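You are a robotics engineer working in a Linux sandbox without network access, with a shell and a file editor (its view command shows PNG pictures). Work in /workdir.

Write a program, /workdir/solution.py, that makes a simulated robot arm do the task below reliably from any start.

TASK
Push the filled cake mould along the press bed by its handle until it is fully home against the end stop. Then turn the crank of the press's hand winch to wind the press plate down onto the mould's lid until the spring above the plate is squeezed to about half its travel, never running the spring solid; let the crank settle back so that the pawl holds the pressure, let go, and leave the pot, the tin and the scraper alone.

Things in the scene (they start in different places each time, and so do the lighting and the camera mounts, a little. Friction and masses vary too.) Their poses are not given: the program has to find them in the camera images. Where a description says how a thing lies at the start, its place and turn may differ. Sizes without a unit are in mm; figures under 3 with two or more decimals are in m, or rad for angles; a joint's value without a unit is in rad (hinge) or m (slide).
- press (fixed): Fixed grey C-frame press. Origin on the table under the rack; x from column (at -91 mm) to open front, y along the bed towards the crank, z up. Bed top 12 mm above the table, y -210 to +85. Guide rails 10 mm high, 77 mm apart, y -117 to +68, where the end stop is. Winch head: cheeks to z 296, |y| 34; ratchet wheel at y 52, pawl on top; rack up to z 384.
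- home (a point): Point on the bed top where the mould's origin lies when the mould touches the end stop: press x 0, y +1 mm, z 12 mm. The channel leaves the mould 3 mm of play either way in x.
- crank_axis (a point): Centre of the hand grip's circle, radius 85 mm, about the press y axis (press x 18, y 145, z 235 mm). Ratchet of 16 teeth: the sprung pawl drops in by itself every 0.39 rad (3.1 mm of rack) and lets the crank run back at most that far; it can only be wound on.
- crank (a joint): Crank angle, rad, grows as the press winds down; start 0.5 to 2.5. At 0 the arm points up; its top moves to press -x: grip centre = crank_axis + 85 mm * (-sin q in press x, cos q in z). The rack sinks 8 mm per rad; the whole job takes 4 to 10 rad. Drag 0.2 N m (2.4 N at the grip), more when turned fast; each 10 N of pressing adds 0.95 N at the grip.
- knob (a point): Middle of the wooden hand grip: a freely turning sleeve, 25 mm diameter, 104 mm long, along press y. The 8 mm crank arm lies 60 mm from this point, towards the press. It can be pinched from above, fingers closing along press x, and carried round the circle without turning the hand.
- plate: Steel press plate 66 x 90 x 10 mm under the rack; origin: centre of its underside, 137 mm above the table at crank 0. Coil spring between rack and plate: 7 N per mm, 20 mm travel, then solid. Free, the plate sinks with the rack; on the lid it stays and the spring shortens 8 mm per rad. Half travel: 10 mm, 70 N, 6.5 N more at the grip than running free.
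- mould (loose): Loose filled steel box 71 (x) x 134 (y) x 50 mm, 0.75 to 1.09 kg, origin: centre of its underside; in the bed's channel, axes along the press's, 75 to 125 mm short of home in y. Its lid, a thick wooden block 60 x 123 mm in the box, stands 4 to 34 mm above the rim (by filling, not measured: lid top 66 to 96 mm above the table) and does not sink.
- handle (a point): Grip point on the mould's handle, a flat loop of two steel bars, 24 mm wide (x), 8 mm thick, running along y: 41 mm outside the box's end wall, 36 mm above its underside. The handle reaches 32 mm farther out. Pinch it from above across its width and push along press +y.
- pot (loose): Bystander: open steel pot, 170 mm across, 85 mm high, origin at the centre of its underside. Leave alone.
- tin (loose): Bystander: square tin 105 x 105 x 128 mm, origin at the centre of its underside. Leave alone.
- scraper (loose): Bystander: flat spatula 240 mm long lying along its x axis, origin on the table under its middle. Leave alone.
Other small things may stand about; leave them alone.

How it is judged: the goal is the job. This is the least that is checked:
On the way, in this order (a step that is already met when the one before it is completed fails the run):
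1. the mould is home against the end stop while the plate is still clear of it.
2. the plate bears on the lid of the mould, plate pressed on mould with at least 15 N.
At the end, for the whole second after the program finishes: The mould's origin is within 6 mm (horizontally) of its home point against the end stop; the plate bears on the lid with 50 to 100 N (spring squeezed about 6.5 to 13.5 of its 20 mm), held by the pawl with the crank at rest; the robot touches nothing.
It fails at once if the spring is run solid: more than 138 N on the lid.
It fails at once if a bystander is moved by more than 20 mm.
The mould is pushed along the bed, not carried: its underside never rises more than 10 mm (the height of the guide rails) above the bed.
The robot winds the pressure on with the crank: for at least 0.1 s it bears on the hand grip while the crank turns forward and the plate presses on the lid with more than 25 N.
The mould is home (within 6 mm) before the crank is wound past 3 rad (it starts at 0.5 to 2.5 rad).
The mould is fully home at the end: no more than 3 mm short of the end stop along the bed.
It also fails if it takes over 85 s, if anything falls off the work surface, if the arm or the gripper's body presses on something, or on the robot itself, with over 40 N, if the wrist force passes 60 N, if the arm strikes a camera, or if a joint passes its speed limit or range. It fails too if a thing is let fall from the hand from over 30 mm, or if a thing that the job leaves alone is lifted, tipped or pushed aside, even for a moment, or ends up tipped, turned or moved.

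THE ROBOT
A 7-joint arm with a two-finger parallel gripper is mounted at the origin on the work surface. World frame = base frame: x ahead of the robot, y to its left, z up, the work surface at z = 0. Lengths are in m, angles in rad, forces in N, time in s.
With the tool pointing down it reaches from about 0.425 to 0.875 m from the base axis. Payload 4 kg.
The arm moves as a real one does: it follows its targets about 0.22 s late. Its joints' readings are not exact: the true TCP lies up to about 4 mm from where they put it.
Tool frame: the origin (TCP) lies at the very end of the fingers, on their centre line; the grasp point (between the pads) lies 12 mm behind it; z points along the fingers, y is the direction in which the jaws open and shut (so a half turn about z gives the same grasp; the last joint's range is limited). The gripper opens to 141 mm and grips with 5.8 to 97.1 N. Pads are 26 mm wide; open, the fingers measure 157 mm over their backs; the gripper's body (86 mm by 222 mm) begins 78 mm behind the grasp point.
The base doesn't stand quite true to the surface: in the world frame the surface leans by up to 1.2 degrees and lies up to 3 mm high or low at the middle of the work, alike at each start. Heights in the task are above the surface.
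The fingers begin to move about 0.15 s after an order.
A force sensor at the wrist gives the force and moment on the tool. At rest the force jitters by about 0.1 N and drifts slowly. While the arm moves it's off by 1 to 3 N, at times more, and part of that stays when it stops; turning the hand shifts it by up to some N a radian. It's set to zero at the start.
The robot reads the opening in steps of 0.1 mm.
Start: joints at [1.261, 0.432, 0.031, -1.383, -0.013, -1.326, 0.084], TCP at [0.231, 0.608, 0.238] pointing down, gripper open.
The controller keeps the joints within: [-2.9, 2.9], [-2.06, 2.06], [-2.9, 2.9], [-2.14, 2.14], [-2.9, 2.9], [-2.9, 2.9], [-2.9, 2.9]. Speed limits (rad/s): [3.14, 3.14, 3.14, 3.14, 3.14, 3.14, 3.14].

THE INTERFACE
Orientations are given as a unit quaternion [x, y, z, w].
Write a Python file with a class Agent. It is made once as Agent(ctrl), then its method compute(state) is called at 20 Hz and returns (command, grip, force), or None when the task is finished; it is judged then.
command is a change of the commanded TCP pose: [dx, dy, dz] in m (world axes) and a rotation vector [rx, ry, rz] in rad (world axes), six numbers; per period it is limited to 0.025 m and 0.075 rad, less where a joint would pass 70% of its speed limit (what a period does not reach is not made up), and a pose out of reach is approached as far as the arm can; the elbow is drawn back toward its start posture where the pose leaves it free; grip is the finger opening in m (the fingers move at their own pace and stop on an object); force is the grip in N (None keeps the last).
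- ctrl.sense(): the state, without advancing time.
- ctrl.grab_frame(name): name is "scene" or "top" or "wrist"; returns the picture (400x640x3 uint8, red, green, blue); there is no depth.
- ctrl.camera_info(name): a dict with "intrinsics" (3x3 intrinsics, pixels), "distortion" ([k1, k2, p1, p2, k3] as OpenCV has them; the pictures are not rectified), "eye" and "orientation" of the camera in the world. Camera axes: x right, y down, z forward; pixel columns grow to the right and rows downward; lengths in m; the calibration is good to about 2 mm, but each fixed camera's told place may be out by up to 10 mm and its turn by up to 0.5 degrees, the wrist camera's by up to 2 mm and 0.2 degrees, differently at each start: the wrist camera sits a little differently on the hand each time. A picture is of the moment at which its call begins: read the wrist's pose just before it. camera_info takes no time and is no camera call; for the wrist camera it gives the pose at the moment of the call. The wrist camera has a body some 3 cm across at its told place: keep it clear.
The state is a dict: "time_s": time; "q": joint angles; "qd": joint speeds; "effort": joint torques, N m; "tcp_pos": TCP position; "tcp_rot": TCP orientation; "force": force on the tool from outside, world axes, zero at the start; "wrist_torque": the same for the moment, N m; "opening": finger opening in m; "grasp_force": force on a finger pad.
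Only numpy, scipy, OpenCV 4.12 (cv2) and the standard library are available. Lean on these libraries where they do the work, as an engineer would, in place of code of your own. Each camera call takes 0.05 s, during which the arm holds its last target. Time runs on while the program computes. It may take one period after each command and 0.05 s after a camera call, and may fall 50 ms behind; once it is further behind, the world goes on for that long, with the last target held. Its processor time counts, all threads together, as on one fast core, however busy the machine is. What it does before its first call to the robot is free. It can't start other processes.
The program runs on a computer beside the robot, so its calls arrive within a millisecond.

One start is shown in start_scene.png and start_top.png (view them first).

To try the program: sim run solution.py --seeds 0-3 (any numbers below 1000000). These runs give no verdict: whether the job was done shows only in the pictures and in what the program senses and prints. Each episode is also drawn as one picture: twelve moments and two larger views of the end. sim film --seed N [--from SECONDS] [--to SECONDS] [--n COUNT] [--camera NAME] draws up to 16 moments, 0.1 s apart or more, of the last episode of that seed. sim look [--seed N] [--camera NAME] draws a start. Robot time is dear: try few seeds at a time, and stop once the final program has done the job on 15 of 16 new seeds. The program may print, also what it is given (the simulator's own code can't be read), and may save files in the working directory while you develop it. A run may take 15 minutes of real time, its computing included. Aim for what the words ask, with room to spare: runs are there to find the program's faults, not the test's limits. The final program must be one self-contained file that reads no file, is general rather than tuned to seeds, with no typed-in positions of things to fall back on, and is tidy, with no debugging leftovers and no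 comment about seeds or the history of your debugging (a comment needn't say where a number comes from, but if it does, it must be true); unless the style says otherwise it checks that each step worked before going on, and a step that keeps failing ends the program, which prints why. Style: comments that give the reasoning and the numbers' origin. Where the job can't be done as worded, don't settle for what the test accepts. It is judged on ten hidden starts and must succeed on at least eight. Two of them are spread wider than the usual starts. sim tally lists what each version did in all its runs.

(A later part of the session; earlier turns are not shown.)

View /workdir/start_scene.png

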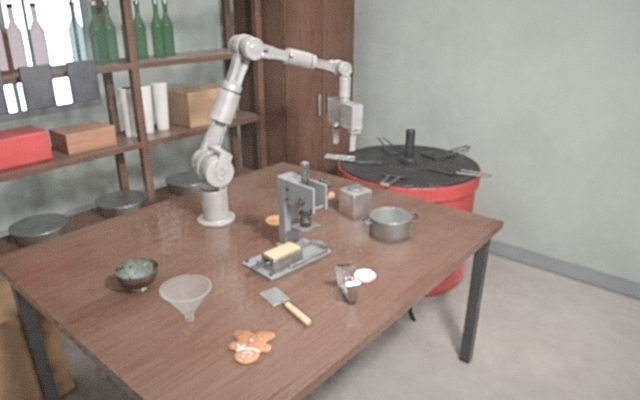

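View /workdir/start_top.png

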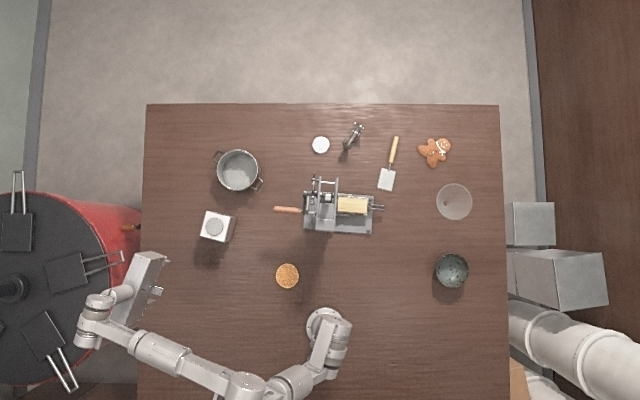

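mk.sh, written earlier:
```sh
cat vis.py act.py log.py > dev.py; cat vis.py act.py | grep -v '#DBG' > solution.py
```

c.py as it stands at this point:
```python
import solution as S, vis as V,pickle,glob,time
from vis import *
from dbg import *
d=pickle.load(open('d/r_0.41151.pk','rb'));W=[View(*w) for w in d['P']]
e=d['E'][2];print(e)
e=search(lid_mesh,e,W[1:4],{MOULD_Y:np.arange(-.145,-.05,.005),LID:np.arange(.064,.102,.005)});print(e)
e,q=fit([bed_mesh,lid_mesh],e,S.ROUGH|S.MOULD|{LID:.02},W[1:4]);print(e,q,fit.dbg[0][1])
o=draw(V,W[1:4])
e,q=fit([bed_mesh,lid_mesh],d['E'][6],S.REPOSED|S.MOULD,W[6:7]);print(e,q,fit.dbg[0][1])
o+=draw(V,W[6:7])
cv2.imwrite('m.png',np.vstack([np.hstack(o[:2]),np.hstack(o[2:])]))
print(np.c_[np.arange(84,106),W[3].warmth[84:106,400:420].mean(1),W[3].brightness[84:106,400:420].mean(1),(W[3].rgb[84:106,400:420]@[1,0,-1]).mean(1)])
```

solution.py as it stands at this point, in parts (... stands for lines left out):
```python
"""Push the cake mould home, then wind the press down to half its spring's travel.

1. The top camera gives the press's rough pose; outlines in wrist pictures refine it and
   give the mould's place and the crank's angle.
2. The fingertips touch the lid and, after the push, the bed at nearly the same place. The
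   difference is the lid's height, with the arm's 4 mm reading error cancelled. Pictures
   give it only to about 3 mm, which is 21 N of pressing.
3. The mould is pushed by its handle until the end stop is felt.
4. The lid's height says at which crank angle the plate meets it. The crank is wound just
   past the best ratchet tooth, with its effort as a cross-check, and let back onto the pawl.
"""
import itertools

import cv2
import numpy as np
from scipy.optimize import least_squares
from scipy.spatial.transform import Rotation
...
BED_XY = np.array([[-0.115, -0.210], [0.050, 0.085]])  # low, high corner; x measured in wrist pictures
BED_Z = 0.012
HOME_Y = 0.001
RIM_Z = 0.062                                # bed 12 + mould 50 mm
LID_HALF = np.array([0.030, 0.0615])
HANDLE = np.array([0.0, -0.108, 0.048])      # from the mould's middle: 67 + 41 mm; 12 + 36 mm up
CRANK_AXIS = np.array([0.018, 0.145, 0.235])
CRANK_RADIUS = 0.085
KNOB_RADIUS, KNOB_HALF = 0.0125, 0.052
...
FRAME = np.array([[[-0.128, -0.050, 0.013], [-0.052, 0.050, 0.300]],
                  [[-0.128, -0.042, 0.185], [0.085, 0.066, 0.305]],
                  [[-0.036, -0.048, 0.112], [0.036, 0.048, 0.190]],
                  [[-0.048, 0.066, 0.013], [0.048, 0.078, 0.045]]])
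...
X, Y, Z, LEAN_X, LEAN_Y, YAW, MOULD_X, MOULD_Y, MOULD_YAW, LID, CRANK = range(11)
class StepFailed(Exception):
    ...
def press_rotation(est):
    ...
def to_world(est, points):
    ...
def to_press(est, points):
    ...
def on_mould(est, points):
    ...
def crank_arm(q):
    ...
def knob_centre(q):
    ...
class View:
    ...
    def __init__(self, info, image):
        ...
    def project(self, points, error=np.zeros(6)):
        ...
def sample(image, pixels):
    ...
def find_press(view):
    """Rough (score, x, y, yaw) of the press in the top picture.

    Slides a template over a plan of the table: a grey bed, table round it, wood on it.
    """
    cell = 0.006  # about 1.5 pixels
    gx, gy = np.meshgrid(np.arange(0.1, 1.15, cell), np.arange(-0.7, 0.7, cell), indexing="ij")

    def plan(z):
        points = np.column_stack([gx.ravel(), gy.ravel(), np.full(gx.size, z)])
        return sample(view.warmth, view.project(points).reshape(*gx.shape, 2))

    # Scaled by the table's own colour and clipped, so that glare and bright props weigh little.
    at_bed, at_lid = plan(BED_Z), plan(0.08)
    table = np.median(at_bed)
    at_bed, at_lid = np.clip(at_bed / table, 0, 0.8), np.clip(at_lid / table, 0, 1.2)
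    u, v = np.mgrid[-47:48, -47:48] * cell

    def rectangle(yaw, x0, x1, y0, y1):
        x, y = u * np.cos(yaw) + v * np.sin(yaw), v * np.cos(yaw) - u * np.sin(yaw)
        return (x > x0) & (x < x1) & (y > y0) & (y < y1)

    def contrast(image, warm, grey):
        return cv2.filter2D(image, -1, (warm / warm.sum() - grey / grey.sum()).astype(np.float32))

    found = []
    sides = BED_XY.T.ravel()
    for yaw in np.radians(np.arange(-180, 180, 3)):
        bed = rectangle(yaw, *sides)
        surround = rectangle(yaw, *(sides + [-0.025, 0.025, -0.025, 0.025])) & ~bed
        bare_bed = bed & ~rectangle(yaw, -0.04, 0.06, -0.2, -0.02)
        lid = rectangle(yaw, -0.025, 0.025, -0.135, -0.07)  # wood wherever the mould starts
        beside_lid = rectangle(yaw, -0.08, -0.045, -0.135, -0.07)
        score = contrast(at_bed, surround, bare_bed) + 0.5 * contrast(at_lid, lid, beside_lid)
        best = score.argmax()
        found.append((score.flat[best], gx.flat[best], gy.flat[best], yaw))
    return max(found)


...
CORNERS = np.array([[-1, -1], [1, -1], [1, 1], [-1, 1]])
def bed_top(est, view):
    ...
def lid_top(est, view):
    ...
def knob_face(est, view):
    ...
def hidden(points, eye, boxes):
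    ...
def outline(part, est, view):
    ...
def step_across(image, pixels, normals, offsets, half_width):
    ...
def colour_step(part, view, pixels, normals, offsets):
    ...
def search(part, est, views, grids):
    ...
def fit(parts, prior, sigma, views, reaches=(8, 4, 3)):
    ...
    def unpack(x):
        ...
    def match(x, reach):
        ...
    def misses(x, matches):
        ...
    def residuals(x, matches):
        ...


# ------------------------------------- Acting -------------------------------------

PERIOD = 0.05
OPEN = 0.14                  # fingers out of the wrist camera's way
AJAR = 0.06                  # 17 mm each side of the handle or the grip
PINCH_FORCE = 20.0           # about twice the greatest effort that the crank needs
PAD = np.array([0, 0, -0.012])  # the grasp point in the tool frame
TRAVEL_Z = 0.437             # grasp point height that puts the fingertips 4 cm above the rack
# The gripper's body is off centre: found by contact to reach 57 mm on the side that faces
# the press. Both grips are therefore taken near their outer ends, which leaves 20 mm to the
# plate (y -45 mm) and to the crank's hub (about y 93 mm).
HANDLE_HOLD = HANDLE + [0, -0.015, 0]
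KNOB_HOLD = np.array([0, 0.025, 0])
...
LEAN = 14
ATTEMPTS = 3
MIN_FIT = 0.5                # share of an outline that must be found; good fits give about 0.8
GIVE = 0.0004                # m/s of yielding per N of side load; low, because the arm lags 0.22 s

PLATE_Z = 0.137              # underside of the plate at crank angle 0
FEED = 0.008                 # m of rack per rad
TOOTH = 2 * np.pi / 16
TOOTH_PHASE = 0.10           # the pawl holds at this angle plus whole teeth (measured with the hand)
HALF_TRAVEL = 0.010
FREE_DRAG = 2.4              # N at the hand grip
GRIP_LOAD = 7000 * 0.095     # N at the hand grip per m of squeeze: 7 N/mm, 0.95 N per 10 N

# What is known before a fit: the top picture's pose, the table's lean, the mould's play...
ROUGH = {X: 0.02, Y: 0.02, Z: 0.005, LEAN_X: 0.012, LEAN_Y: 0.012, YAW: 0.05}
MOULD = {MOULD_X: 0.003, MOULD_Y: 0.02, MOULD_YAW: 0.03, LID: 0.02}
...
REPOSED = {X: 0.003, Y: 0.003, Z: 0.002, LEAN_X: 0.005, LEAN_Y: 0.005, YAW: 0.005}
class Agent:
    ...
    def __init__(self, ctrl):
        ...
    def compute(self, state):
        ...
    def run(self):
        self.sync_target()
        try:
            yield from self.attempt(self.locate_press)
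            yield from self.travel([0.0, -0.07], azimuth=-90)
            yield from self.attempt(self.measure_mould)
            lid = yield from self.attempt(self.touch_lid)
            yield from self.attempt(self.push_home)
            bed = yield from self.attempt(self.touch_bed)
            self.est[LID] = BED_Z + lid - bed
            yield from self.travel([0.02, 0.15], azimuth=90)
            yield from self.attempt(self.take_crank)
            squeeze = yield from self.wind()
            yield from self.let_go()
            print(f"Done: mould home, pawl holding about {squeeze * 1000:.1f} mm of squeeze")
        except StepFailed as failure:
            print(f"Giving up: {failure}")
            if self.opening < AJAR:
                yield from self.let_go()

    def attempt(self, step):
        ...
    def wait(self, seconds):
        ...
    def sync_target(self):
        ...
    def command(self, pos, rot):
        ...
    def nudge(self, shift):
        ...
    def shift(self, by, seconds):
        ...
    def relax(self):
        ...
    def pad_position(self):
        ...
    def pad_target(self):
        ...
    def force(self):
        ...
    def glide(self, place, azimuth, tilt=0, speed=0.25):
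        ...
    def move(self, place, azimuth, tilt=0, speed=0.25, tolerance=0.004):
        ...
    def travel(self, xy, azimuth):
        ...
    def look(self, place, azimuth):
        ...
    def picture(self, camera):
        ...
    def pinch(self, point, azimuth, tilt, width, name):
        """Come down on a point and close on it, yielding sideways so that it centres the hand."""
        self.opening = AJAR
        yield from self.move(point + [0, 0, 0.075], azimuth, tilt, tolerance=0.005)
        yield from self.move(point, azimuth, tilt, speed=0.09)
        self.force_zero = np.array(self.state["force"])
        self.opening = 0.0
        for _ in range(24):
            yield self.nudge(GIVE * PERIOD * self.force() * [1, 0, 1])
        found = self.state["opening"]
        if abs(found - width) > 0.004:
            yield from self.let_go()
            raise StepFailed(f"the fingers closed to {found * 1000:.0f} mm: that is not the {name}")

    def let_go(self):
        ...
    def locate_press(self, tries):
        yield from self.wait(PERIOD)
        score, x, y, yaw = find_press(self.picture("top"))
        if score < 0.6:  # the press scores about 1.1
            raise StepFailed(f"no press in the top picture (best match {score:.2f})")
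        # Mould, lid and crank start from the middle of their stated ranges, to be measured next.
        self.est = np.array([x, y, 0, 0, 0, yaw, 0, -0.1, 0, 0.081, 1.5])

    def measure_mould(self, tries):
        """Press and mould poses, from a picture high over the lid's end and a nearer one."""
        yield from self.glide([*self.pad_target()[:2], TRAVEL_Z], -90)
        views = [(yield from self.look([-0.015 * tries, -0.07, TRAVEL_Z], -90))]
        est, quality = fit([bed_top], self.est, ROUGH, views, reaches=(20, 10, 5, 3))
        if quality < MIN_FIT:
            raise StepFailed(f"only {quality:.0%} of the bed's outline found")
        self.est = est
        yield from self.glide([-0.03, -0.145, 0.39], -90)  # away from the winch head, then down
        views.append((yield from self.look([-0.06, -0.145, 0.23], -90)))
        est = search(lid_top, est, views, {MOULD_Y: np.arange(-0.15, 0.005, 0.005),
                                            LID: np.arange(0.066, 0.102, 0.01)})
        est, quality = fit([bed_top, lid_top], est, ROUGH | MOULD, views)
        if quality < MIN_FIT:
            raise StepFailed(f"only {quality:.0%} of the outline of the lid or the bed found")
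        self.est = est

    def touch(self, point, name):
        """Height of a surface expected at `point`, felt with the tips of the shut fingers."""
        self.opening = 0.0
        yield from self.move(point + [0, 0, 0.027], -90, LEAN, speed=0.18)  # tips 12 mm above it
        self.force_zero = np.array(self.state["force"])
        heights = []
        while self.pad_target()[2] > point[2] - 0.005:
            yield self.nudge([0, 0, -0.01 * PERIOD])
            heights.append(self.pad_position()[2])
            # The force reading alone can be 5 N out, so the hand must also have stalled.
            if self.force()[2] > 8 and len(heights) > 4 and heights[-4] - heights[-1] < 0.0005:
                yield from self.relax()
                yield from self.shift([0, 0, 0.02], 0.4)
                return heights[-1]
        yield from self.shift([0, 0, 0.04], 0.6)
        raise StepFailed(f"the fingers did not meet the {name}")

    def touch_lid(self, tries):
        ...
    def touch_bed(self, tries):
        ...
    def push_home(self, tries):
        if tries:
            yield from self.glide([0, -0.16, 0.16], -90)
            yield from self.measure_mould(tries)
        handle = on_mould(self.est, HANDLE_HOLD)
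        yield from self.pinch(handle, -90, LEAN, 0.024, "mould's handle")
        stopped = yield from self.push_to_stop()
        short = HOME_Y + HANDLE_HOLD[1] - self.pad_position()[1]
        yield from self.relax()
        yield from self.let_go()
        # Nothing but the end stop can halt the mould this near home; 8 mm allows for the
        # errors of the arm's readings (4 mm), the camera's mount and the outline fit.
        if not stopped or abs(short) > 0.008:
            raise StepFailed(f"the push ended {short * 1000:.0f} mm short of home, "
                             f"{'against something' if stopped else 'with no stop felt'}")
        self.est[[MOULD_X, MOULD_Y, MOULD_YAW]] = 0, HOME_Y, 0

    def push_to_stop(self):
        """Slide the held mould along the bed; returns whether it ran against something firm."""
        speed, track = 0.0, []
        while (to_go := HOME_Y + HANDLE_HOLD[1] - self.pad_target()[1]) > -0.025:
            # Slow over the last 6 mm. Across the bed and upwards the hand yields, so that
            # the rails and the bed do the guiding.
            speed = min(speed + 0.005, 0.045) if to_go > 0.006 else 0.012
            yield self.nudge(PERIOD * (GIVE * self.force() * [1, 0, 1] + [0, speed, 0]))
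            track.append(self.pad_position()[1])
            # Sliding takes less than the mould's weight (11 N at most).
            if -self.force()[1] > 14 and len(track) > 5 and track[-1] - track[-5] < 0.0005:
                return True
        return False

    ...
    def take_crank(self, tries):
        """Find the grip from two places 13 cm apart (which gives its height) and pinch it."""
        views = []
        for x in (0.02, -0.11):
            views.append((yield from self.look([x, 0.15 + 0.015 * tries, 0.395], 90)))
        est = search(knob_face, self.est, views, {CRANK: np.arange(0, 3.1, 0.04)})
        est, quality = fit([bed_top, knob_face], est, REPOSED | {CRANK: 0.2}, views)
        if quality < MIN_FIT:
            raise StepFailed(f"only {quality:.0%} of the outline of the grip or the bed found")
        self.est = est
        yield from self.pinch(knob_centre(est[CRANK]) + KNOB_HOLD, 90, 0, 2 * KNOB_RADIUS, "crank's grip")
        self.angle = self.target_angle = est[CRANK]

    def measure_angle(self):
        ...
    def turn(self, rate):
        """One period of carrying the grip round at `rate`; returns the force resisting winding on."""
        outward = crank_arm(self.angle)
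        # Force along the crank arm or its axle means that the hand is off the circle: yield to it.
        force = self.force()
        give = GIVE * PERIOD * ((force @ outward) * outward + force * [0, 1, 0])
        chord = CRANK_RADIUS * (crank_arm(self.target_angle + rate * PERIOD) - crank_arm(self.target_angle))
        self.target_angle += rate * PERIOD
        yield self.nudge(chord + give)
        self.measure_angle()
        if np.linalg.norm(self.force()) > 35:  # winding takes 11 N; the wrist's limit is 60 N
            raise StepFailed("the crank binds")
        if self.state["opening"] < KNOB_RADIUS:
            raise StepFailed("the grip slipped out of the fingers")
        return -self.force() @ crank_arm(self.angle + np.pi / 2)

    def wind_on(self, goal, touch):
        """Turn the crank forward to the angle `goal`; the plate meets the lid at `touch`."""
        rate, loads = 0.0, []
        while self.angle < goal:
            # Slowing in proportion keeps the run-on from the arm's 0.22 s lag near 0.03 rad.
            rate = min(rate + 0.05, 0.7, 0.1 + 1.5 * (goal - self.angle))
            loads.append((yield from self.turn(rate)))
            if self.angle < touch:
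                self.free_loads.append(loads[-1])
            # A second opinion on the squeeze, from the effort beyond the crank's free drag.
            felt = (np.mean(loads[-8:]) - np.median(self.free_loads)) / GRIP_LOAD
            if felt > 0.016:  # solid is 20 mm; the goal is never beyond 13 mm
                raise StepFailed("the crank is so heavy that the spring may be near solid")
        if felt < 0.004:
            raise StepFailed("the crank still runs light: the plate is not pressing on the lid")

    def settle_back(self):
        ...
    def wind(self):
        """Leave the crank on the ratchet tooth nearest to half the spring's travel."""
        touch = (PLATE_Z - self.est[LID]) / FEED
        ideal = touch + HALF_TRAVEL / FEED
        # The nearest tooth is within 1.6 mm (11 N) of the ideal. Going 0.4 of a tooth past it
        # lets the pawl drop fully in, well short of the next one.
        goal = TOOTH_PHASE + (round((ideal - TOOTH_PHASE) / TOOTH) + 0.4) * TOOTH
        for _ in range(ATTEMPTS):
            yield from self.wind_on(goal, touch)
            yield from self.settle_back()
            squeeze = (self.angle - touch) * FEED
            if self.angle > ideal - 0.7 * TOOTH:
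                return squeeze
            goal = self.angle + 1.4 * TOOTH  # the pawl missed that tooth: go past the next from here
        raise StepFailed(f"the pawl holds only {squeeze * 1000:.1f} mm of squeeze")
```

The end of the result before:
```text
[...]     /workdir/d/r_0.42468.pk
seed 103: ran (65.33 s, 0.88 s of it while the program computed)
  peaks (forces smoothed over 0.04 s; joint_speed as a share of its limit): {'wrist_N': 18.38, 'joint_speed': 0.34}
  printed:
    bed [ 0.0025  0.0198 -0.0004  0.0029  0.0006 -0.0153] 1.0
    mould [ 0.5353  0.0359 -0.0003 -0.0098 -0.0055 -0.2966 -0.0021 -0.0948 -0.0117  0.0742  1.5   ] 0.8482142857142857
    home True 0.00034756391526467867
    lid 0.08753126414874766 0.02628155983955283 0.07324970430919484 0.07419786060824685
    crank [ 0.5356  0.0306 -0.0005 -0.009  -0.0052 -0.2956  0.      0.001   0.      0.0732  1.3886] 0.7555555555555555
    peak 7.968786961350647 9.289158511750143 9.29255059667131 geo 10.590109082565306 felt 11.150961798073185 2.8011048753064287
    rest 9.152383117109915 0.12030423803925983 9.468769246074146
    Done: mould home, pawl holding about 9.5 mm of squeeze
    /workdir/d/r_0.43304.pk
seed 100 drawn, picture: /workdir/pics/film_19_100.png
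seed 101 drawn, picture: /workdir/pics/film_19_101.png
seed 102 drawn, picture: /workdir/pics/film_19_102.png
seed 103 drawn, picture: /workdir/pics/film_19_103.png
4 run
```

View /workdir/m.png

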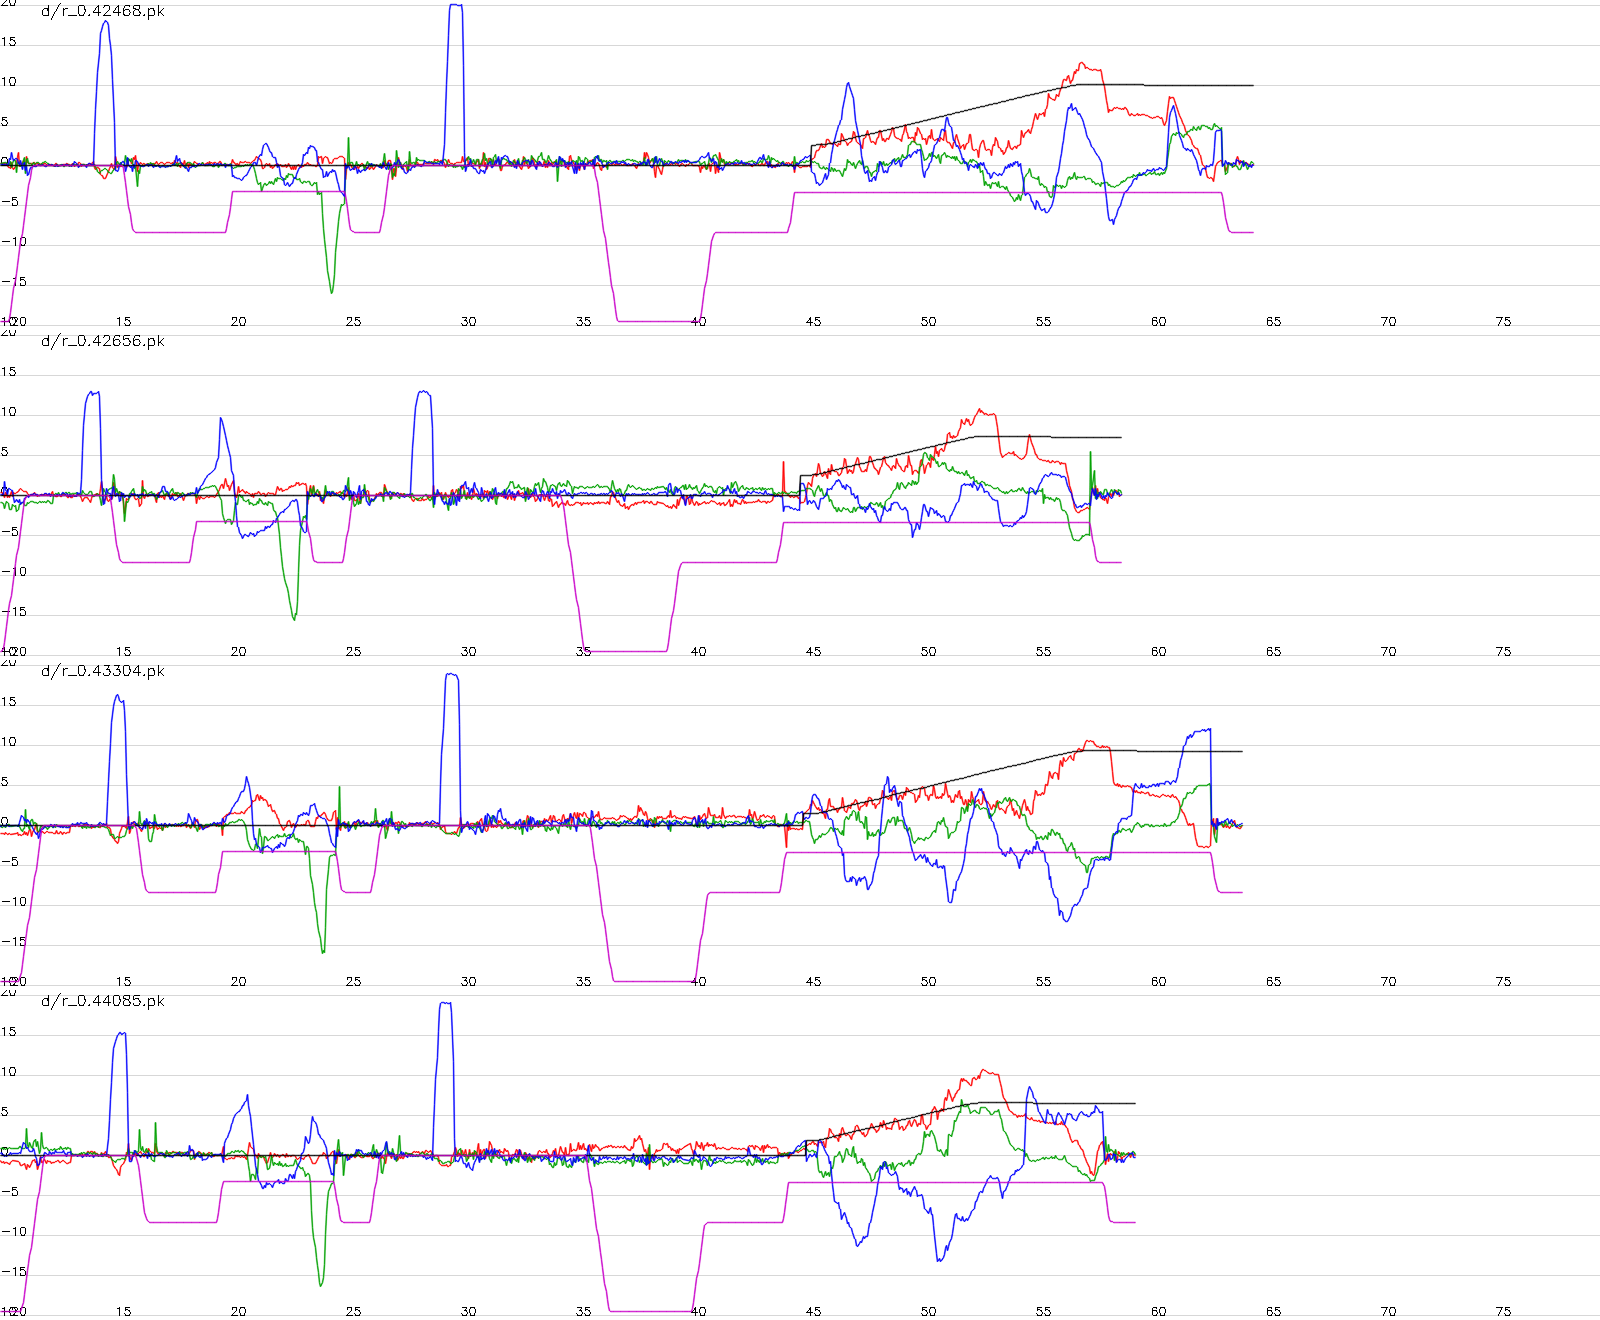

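```bash
cd /workdir; python3 - <<'E'
def rep(a,b):
    global s
    assert a in s,a
    s=s.replace(a,b)
s=open('vis.py').read()
rep("    for yaw in np.radians(np.arange(-180, 180, 3)):","    # Only yaws with the open front away from the base are tried: the arm's route needs that,\n    # and it rules out mistaking one end of the bed for the other.\n    for yaw in np.radians(np.arange(-90, 91, 3)):")
rep("only to about 3 mm, which is 21 N","only to about 4 mm, which is 28 N")
open('vis.py','w').write(s)
s=open('act.py').read()
rep("TOOTH_PHASE = 0.10","TOOTH_PHASE = 0.12")
rep("felt > 0.016:  # solid is 20 mm; the goal is never beyond 13 mm","felt > 0.017:  # between the farthest goal (about 13 mm) and solid (20 mm)")
rep("# the press scores about 1.1","# the press scores 0.8 to 1.2")
rep("# about twice the greatest effort that the crank needs","# holds by friction against the 13 N that winding takes at most")
rep("# winding takes 11 N; the wrist's limit is 60 N","# far above winding's needs, under the 60 N limit")
rep('''            bed = yield from self.attempt(self.touch_bed)
''','''            bed = yield from self.attempt(self.touch_bed)
            if abs(BED_Z + lid - bed - self.est[LID]) > 0.012:
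                raise StepFailed("the lid's height by touch disagrees with the pictures")
''')
rep('''            squeeze = yield from self.wind()
''','''            yield from self.wind()
''')
rep('''            print(f"Done: mould home, pawl holding about {squeeze * 1000:.1f} mm of squeeze")
''','''            print("Done")
''')
rep("                return squeeze\n",'''                print(f"The pawl holds {squeeze * 1000:.1f} mm of squeeze")
                return
''')
rep('''not pressing on the lid")
''','''not pressing on the lid")
        print(f"Wound to {(self.angle - touch) * FEED * 1000:.1f} mm by angle, {felt * 1000:.1f} mm by effort")
''')
rep('''= 0, HOME_Y, 0
''','''= 0, HOME_Y, 0
        print(f"End stop felt {abs(short) * 1000:.1f} mm from where it was expected")
''')
rep("the outline of the lid or the bed found","the lid's outline found")
rep("the outline of the grip or the bed found","the grip's outline found")
rep("# The force reading alone can be 5 N out,","# In motion the force reading can be some N out,")
rep('''"""Height of a surface expected at `point`, felt with the tips of the shut fingers."""''','''"""Lower the shut fingers onto a surface expected at `point`; returns the hand's height there."""''')
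rep("for _ in range(24):\n","for _ in range(24):  # 1.2 s: shutting takes 0.5 s, the rest is for centring\n")
rep("-0.01 * PERIOD])\n","-0.01 * PERIOD])  # at 10 mm/s the lag adds only 2 mm of overrun\n")
rep('''        while (to_go''','''        # The arm is soft (roughly 1.3 N/mm, measured), so the target may lead it by up to 25 mm.
        while (to_go''')
open('act.py','w').write(s)
E
sh mk.sh; python3 -c "import solution" && sed -n '1,60p;275,700p' solution.py
```

```text
"""Push the cake mould home, then wind the press down to half its spring's travel.

1. The top camera gives the press's rough pose; outlines in wrist pictures refine it and
   give the mould's place and the crank's angle.
2. The fingertips touch the lid and, after the push, the bed at nearly the same place. The
   difference is the lid's height, with the arm's 4 mm reading error cancelled. Pictures
   give it only to about 4 mm, which is 28 N of pressing.
3. The mould is pushed by its handle until the end stop is felt.
4. The lid's height says at which crank angle the plate meets it. The crank is wound just
   past the best ratchet tooth, with its effort as a cross-check, and let back onto the pawl.
"""
import itertools

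import cv2
import numpy as np
from scipy.optimize import least_squares
from scipy.spatial.transform import Rotation

cv2.setNumThreads(1)  # the processor time of all threads is charged

# ---- The press, in its own frame (m, rad, N). From the task text unless marked. ----
BED_XY = np.array([[-0.115, -0.210], [0.050, 0.085]])  # low, high corner; x measured in wrist pictures
BED_Z = 0.012
HOME_Y = 0.001
RIM_Z = 0.062                                # bed 12 + mould 50 mm
LID_HALF = np.array([0.030, 0.0615])
HANDLE = np.array([0.0, -0.108, 0.048])      # from the mould's middle: 67 + 41 mm; 12 + 36 mm up
CRANK_AXIS = np.array([0.018, 0.145, 0.235])
CRANK_RADIUS = 0.085
KNOB_RADIUS, KNOB_HALF = 0.0125, 0.052
# Generous boxes (low, high corner) round the column, the winch head, the plate with its spring
# and the end stop, partly judged from pictures. They only say which outlines are out of sight.
FRAME = np.array([[[-0.128, -0.050, 0.013], [-0.052, 0.050, 0.300]],
                  [[-0.128, -0.042, 0.185], [0.085, 0.066, 0.305]],
                  [[-0.036, -0.048, 0.112], [0.036, 0.048, 0.190]],
                  [[-0.048, 0.066, 0.013], [0.048, 0.078, 0.045]]])

# The estimate is one vector: press place, lean and yaw; mould x, y and yaw on the bed;
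# height of the lid's top; crank angle.
X, Y, Z, LEAN_X, LEAN_Y, YAW, MOULD_X, MOULD_Y, MOULD_YAW, LID, CRANK = range(11)


class StepFailed(Exception):
    """A step did not work; the text says why."""


def press_rotation(est):
    return Rotation.from_euler("XYZ", est[LEAN_X:YAW + 1])


def to_world(est, points):
    return press_rotation(est).apply(points) + est[:3]


def to_press(est, points):
    return press_rotation(est).apply(points - est[:3], inverse=True)


def on_mould(est, points):
    """Press coordinates of points given about the mould's middle, z from the table."""

    def residuals(x, matches):
        # Cauchy loss on the edges alone: the priors stay Gaussian.
        miss = np.concatenate([[], *misses(x, matches)])
        return np.r_[np.sign(miss) * np.sqrt(np.log1p(miss ** 2)), x]

    x = np.zeros(len(scale))
    for reach in reaches:
        matches = match(x, reach)
        x = least_squares(residuals, x, args=(matches,), method="lm", ftol=1e-2).x
    close = np.concatenate([[], *(good & (np.abs(miss) < 1.5) for (part, *_, good), miss
                                  in zip(matches, misses(x, matches)) if part is parts[-1])])
    return unpack(x)[0], close.sum() / max(len(close), 1)


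# ------------------------------------- Acting -------------------------------------

PERIOD = 0.05
OPEN = 0.14                  # fingers out of the wrist camera's way
AJAR = 0.06                  # 17 mm each side of the handle or the grip
PINCH_FORCE = 20.0           # holds by friction against the 13 N that winding takes at most
PAD = np.array([0, 0, -0.012])  # the grasp point in the tool frame
TRAVEL_Z = 0.437             # grasp point height that puts the fingertips 4 cm above the rack
# The gripper's body is off centre: found by contact to reach 57 mm on the side that faces
# the press. Both grips are therefore taken near their outer ends, which leaves 20 mm to the
# plate (y -45 mm) and to the crank's hub (about y 93 mm).
HANDLE_HOLD = HANDLE + [0, -0.015, 0]
KNOB_HOLD = np.array([0, 0.025, 0])
# The wrist's motor sticks out about 11 cm (judged from pictures), level with the rack's top when
# the hand is down at the bed. Leaning 14 degrees away from the press moves it some 9 cm clear.
LEAN = 14
ATTEMPTS = 3
MIN_FIT = 0.5                # share of an outline that must be found; good fits give about 0.8
GIVE = 0.0004                # m/s of yielding per N of side load; low, because the arm lags 0.22 s

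PLATE_Z = 0.137              # underside of the plate at crank angle 0
FEED = 0.008                 # m of rack per rad
TOOTH = 2 * np.pi / 16
TOOTH_PHASE = 0.12           # the pawl holds at this angle plus whole teeth (measured with the hand)
HALF_TRAVEL = 0.010
FREE_DRAG = 2.4              # N at the hand grip
GRIP_LOAD = 7000 * 0.095     # N at the hand grip per m of squeeze: 7 N/mm, 0.95 N per 10 N

# What is known before a fit: the top picture's pose, the table's lean, the mould's play...
ROUGH = {X: 0.02, Y: 0.02, Z: 0.005, LEAN_X: 0.012, LEAN_Y: 0.012, YAW: 0.05}
MOULD = {MOULD_X: 0.003, MOULD_Y: 0.02, MOULD_YAW: 0.03, LID: 0.02}
# ...and how far a fitted press seems to shift as the arm's reading error (4 mm) changes with posture.
REPOSED = {X: 0.003, Y: 0.003, Z: 0.002, LEAN_X: 0.005, LEAN_Y: 0.005, YAW: 0.005}


class Agent:
    """The job is written as generators that yield one command per control period."""

    def __init__(self, ctrl):
        self.ctrl = ctrl
        self.state = None
        self.target_pos = self.target_rot = None  # our copy of the commanded TCP pose
        self.opening = OPEN
        self.force_zero = np.zeros(3)
        self.est = None
        self.angle = self.target_angle = None     # of the crank: measured and commanded
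        self.track = []                           # where the hand has carried the grip
        self.free_loads = [FREE_DRAG]
        self.job = self.run()

    def compute(self, state):
        self.state = state
        return next(self.job, None)

    def run(self):
        self.sync_target()
        try:
            yield from self.attempt(self.locate_press)
            yield from self.travel([0.0, -0.07], azimuth=-90)
            yield from self.attempt(self.measure_mould)
            lid = yield from self.attempt(self.touch_lid)
            yield from self.attempt(self.push_home)
            bed = yield from self.attempt(self.touch_bed)
            if abs(BED_Z + lid - bed - self.est[LID]) > 0.012:
                raise StepFailed("the lid's height by touch disagrees with the pictures")
            self.est[LID] = BED_Z + lid - bed
            yield from self.travel([0.02, 0.15], azimuth=90)
            yield from self.attempt(self.take_crank)
            yield from self.wind()
            yield from self.let_go()
            print("Done")
        except StepFailed as failure:
            print(f"Giving up: {failure}")
            if self.opening < AJAR:
                yield from self.let_go()

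    def attempt(self, step):
        for tries in range(ATTEMPTS):
            try:
                return (yield from step(tries))
            except StepFailed as failure:
                if tries == ATTEMPTS - 1:
                    raise
                print(f"Trying again: {failure}")

    # ---- Motion; places and forces are in the press frame ----

    def wait(self, seconds):
        for _ in range(round(seconds / PERIOD)):
            yield np.zeros(6), self.opening, PINCH_FORCE

    def sync_target(self):
        """At rest and touching nothing, the arm is where it is commanded to be."""
        self.target_pos = np.array(self.state["tcp_pos"])
        self.target_rot = Rotation.from_quat(self.state["tcp_rot"])

    def command(self, pos, rot):
        change = np.r_[pos - self.target_pos, (rot * self.target_rot.inv()).as_rotvec()]
        self.target_pos, self.target_rot = pos, rot
        return change, self.opening, PINCH_FORCE

    def nudge(self, shift):
        return self.command(self.target_pos + press_rotation(self.est).apply(shift), self.target_rot)

    def shift(self, by, seconds):
        for share in np.diff(-np.cos(np.linspace(0, np.pi, round(seconds / PERIOD) + 1))) / 2:
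            yield self.nudge(share * np.asarray(by))

    def relax(self):
        """Bring the target back to where the hand is, so that nothing springs on letting go."""
        yield from self.shift(self.pad_position() - self.pad_target(), 0.3)
        yield from self.wait(0.2)

    def pad_position(self):
        return to_press(self.est, self.state["tcp_pos"] + Rotation.from_quat(self.state["tcp_rot"]).apply(PAD))

    def pad_target(self):
        return to_press(self.est, self.target_pos + self.target_rot.apply(PAD))

    def force(self):
        return press_rotation(self.est).apply(self.state["force"] - self.force_zero, inverse=True)

    def glide(self, place, azimuth, tilt=0, speed=0.25):
        """Straight, smooth move of the grasp point. The camera side of the hand faces `azimuth`
        (degrees from press x) and the hand leans that way by `tilt` degrees."""
        pos0, rot0 = self.target_pos, self.target_rot
        rot = press_rotation(self.est) * Rotation.from_euler("ZYX", [azimuth, tilt, 180], degrees=True)
        shift = to_world(self.est, place) - rot.apply(PAD) - pos0
        turn = (rot * rot0.inv()).as_rotvec()
        # The cosine profile peaks at 1.57 times its mean, so 0.85 rad/s stays under the command
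        # limit of 1.5 rad/s; the square root keeps its acceleration under 0.8 m/s^2.
        distance = np.linalg.norm(shift)
        steps = int(max(2.5 * np.sqrt(distance), distance / speed, np.linalg.norm(turn) / 0.85) / PERIOD) + 1
        for share in (1 - np.cos(np.linspace(0, np.pi, steps + 1)[1:])) / 2:
            yield self.command(pos0 + share * shift, Rotation.from_rotvec(share * turn) * rot0)

    def move(self, place, azimuth, tilt=0, speed=0.25, tolerance=0.004):
        """Glide and come to rest, making up for whatever the controller dropped on the way."""
        for _ in range(ATTEMPTS):
            yield from self.glide(place, azimuth, tilt, speed)
            yield from self.wait(0.45)
            for _ in range(20):
                if np.abs(self.state["qd"]).max() < 0.008:
                    break
                yield from self.wait(PERIOD)
            miss = np.linalg.norm(self.state["tcp_pos"] - self.target_pos)
            askew = (Rotation.from_quat(self.state["tcp_rot"]) * self.target_rot.inv()).magnitude()
            self.sync_target()
            if max(miss, 0.3 * askew) < tolerance:  # a turn counts by how far it moves the wrist
                return
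        raise StepFailed(f"the arm stays {miss * 1000:.0f} mm and {askew:.2f} rad from a pose it needs")

    def travel(self, xy, azimuth):
        """Go to one side of the press, over the top of the rack."""
        hand_x = (press_rotation(self.est).inv() * self.target_rot).apply([1, 0, 0])
        start_azimuth = np.degrees(np.arctan2(hand_x[1], hand_x[0]))
        start = self.pad_target()[:2]
        yield from self.glide([*start, TRAVEL_Z], start_azimuth)
        # Turning in two halves takes the camera past the press's front, away from the base:
        # the other way round the last joint would run out of range.
        yield from self.glide([*(start + xy) / 2, TRAVEL_Z], (start_azimuth + azimuth) / 2)
        yield from self.glide([*xy, TRAVEL_Z], azimuth)

    def look(self, place, azimuth):
        self.opening = OPEN
        yield from self.move(place, azimuth, tolerance=0.01)
        return self.picture("wrist")

    def picture(self, camera):
        return View(self.ctrl.camera_info(camera), self.ctrl.grab_frame(camera))

    def pinch(self, point, azimuth, tilt, width, name):
        """Come down on a point and close on it, yielding sideways so that it centres the hand."""
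        self.opening = AJAR
        yield from self.move(point + [0, 0, 0.075], azimuth, tilt, tolerance=0.005)
        yield from self.move(point, azimuth, tilt, speed=0.09)
        self.force_zero = np.array(self.state["force"])
        self.opening = 0.0
        for _ in range(24):  # 1.2 s: shutting takes 0.5 s, the rest is for centring
            yield self.nudge(GIVE * PERIOD * self.force() * [1, 0, 1])
        found = self.state["opening"]
        if abs(found - width) > 0.004:
            yield from self.let_go()
            raise StepFailed(f"the fingers closed to {found * 1000:.0f} mm: that is not the {name}")

    def let_go(self):
        self.opening = AJAR
        for _ in range(40):
            if self.state["opening"] > AJAR - 0.005:
                break
            yield from self.wait(PERIOD)
        yield from self.shift([0, 0, 0.045], 0.8)
        yield from self.wait(0.3)

    # ---- The mould ----

    def locate_press(self, tries):
        yield from self.wait(PERIOD)
        score, x, y, yaw = find_press(self.picture("top"))
        if score < 0.6:  # the press scores 0.8 to 1.2
            raise StepFailed(f"no press in the top picture (best match {score:.2f})")
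        # Mould, lid and crank start from the middle of their stated ranges, to be measured next.
        self.est = np.array([x, y, 0, 0, 0, yaw, 0, -0.1, 0, 0.081, 1.5])

    def measure_mould(self, tries):
        """Press and mould poses, from a picture high over the lid's end and a nearer one."""
        yield from self.glide([*self.pad_target()[:2], TRAVEL_Z], -90)
        views = [(yield from self.look([-0.015 * tries, -0.07, TRAVEL_Z], -90))]
        est, quality = fit([bed_top], self.est, ROUGH, views, reaches=(20, 10, 5, 3))
        if quality < MIN_FIT:
            raise StepFailed(f"only {quality:.0%} of the bed's outline found")
        self.est = est
        yield from self.glide([-0.03, -0.145, 0.39], -90)  # away from the winch head, then down
        views.append((yield from self.look([-0.06, -0.145, 0.23], -90)))
        est = search(lid_top, est, views, {MOULD_Y: np.arange(-0.15, 0.005, 0.005),
                                            LID: np.arange(0.066, 0.102, 0.01)})
        est, quality = fit([bed_top, lid_top], est, ROUGH | MOULD, views)
        if quality < MIN_FIT:
            raise StepFailed(f"only {quality:.0%} of the lid's outline found")
        self.est = est

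    def touch(self, point, name):
        """Lower the shut fingers onto a surface expected at `point`; returns the hand's height there."""
        self.opening = 0.0
        yield from self.move(point + [0, 0, 0.027], -90, LEAN, speed=0.18)  # tips 12 mm above it
        self.force_zero = np.array(self.state["force"])
        heights = []
        while self.pad_target()[2] > point[2] - 0.005:
            yield self.nudge([0, 0, -0.01 * PERIOD])  # at 10 mm/s the lag adds only 2 mm of overrun
            heights.append(self.pad_position()[2])
            # In motion the force reading can be some N out, so the hand must also have stalled.
            if self.force()[2] > 8 and len(heights) > 4 and heights[-4] - heights[-1] < 0.0005:
                yield from self.relax()
                yield from self.shift([0, 0, 0.02], 0.4)
                return heights[-1]
        yield from self.shift([0, 0, 0.04], 0.6)
        raise StepFailed(f"the fingers did not meet the {name}")

    def touch_lid(self, tries):
        spot = on_mould(self.est, [0, -0.035, self.est[LID]])  # the end that is away from the press
        return (yield from self.touch(spot, "lid"))

    def touch_bed(self, tries):
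        spot = np.array([0, -0.18, BED_Z])  # 4 cm behind the tip of the handle once the mould is home
        self.opening = 0.0
        yield from self.glide(spot + [0, 0, 0.08], -90, LEAN, speed=0.12)
        return (yield from self.touch(spot, "bed"))

    def push_home(self, tries):
        if tries:
            yield from self.glide([0, -0.16, 0.16], -90)
            yield from self.measure_mould(tries)
        handle = on_mould(self.est, HANDLE_HOLD)
        yield from self.pinch(handle, -90, LEAN, 0.024, "mould's handle")
        stopped = yield from self.push_to_stop()
        short = HOME_Y + HANDLE_HOLD[1] - self.pad_position()[1]
        yield from self.relax()
        yield from self.let_go()
        # Nothing but the end stop can halt the mould this near home; 8 mm allows for the
        # errors of the arm's readings (4 mm), the camera's mount and the outline fit.
        if not stopped or abs(short) > 0.008:
            raise StepFailed(f"the push ended {short * 1000:.0f} mm short of home, "
                             f"{'against something' if stopped else 'with no stop felt'}")
        self.est[[MOULD_X, MOULD_Y, MOULD_YAW]] = 0, HOME_Y, 0
        print(f"End stop felt {abs(short) * 1000:.1f} mm from where it was expected")

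    def push_to_stop(self):
        """Slide the held mould along the bed; returns whether it ran against something firm."""
        speed, track = 0.0, []
        # The arm is soft (roughly 1.3 N/mm, measured), so the target may lead it by up to 25 mm.
        while (to_go := HOME_Y + HANDLE_HOLD[1] - self.pad_target()[1]) > -0.025:
            # Slow over the last 6 mm. Across the bed and upwards the hand yields, so that
            # the rails and the bed do the guiding.
            speed = min(speed + 0.005, 0.045) if to_go > 0.006 else 0.012
            yield self.nudge(PERIOD * (GIVE * self.force() * [1, 0, 1] + [0, speed, 0]))
            track.append(self.pad_position()[1])
            # Sliding takes less than the mould's weight (11 N at most).
            if -self.force()[1] > 14 and len(track) > 5 and track[-1] - track[-5] < 0.0005:
                return True
        return False

    # ---- The crank ----

    def take_crank(self, tries):
        """Find the grip from two places 13 cm apart (which gives its height) and pinch it."""
        views = []
        for x in (0.02, -0.11):
            views.append((yield from self.look([x, 0.15 + 0.015 * tries, 0.395], 90)))
        est = search(knob_face, self.est, views, {CRANK: np.arange(0, 3.1, 0.04)})
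        est, quality = fit([bed_top, knob_face], est, REPOSED | {CRANK: 0.2}, views)
        if quality < MIN_FIT:
            raise StepFailed(f"only {quality:.0%} of the grip's outline found")
        self.est = est
        yield from self.pinch(knob_centre(est[CRANK]) + KNOB_HOLD, 90, 0, 2 * KNOB_RADIUS, "crank's grip")
        self.angle = self.target_angle = est[CRANK]

    def measure_angle(self):
        """Update the crank's angle, about the centre of the circle that the hand has really followed."""
        self.track.append((self.pad_position() - CRANK_AXIS)[[0, 2]])
        radii = np.linalg.norm(self.track, axis=1)
        # A small offset of the centre changes each radius by its part along that radius. The two
        # extra rows keep the centre where the pictures put it while the arc is still short.
        centre = np.linalg.lstsq(np.vstack([self.track / radii[:, None], np.eye(2)]),
                                 np.r_[radii - CRANK_RADIUS, 0, 0], rcond=None)[0]
        x, z = self.track[-1] - centre
        self.angle = np.unwrap([self.angle, np.arctan2(-x, z)])[1]

    def turn(self, rate):
        """One period of carrying the grip round at `rate`; returns the force resisting winding on."""
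        outward = crank_arm(self.angle)
        # Force along the crank arm or its axle means that the hand is off the circle: yield to it.
        force = self.force()
        give = GIVE * PERIOD * ((force @ outward) * outward + force * [0, 1, 0])
        chord = CRANK_RADIUS * (crank_arm(self.target_angle + rate * PERIOD) - crank_arm(self.target_angle))
        self.target_angle += rate * PERIOD
        yield self.nudge(chord + give)
        self.measure_angle()
        if np.linalg.norm(self.force()) > 35:  # far above winding's needs, under the 60 N limit
            raise StepFailed("the crank binds")
        if self.state["opening"] < KNOB_RADIUS:
            raise StepFailed("the grip slipped out of the fingers")
        return -self.force() @ crank_arm(self.angle + np.pi / 2)

    def wind_on(self, goal, touch):
        """Turn the crank forward to the angle `goal`; the plate meets the lid at `touch`."""
        rate, loads = 0.0, []
        while self.angle < goal:
            # Slowing in proportion keeps the run-on from the arm's 0.22 s lag near 0.03 rad.
            rate = min(rate + 0.05, 0.7, 0.1 + 1.5 * (goal - self.angle))
            loads.append((yield from self.turn(rate)))
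            if self.angle < touch:
                self.free_loads.append(loads[-1])
            # A second opinion on the squeeze, from the effort beyond the crank's free drag.
            felt = (np.mean(loads[-8:]) - np.median(self.free_loads)) / GRIP_LOAD
            if felt > 0.017:  # between the farthest goal (about 13 mm) and solid (20 mm)
                raise StepFailed("the crank is so heavy that the spring may be near solid")
        if felt < 0.004:
            raise StepFailed("the crank still runs light: the plate is not pressing on the lid")
        print(f"Wound to {(self.angle - touch) * FEED * 1000:.1f} mm by angle, {felt * 1000:.1f} mm by effort")

    def settle_back(self):
        """Let the spring drive the crank back against the hand until the pawl takes the load."""
        start, angles = self.angle, []
        while self.angle > start - 1.5 * TOOTH:
            load = yield from self.turn(-0.07)  # slowly: the arm runs on after the pawl catches
            angles.append(self.angle)
            if load < -1 and len(angles) > 4 and angles[-4] - angles[-1] < 0.005:  # pulling, stalled
                yield from self.relax()
                return
        raise StepFailed("the pawl does not hold the crank")

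    def wind(self):
        """Leave the crank on the ratchet tooth nearest to half the spring's travel."""
        touch = (PLATE_Z - self.est[LID]) / FEED
        ideal = touch + HALF_TRAVEL / FEED
        # The nearest tooth is within 1.6 mm (11 N) of the ideal. Going 0.4 of a tooth past it
        # lets the pawl drop fully in, well short of the next one.
        goal = TOOTH_PHASE + (round((ideal - TOOTH_PHASE) / TOOTH) + 0.4) * TOOTH
        for _ in range(ATTEMPTS):
            yield from self.wind_on(goal, touch)
            yield from self.settle_back()
            squeeze = (self.angle - touch) * FEED
            if self.angle > ideal - 0.7 * TOOTH:
                print(f"The pawl holds {squeeze * 1000:.1f} mm of squeeze")
                return
            goal = self.angle + 1.4 * TOOTH  # the pawl missed that tooth: go past the next from here
        raise StepFailed(f"the pawl holds only {squeeze * 1000:.1f} mm of squeeze")
```

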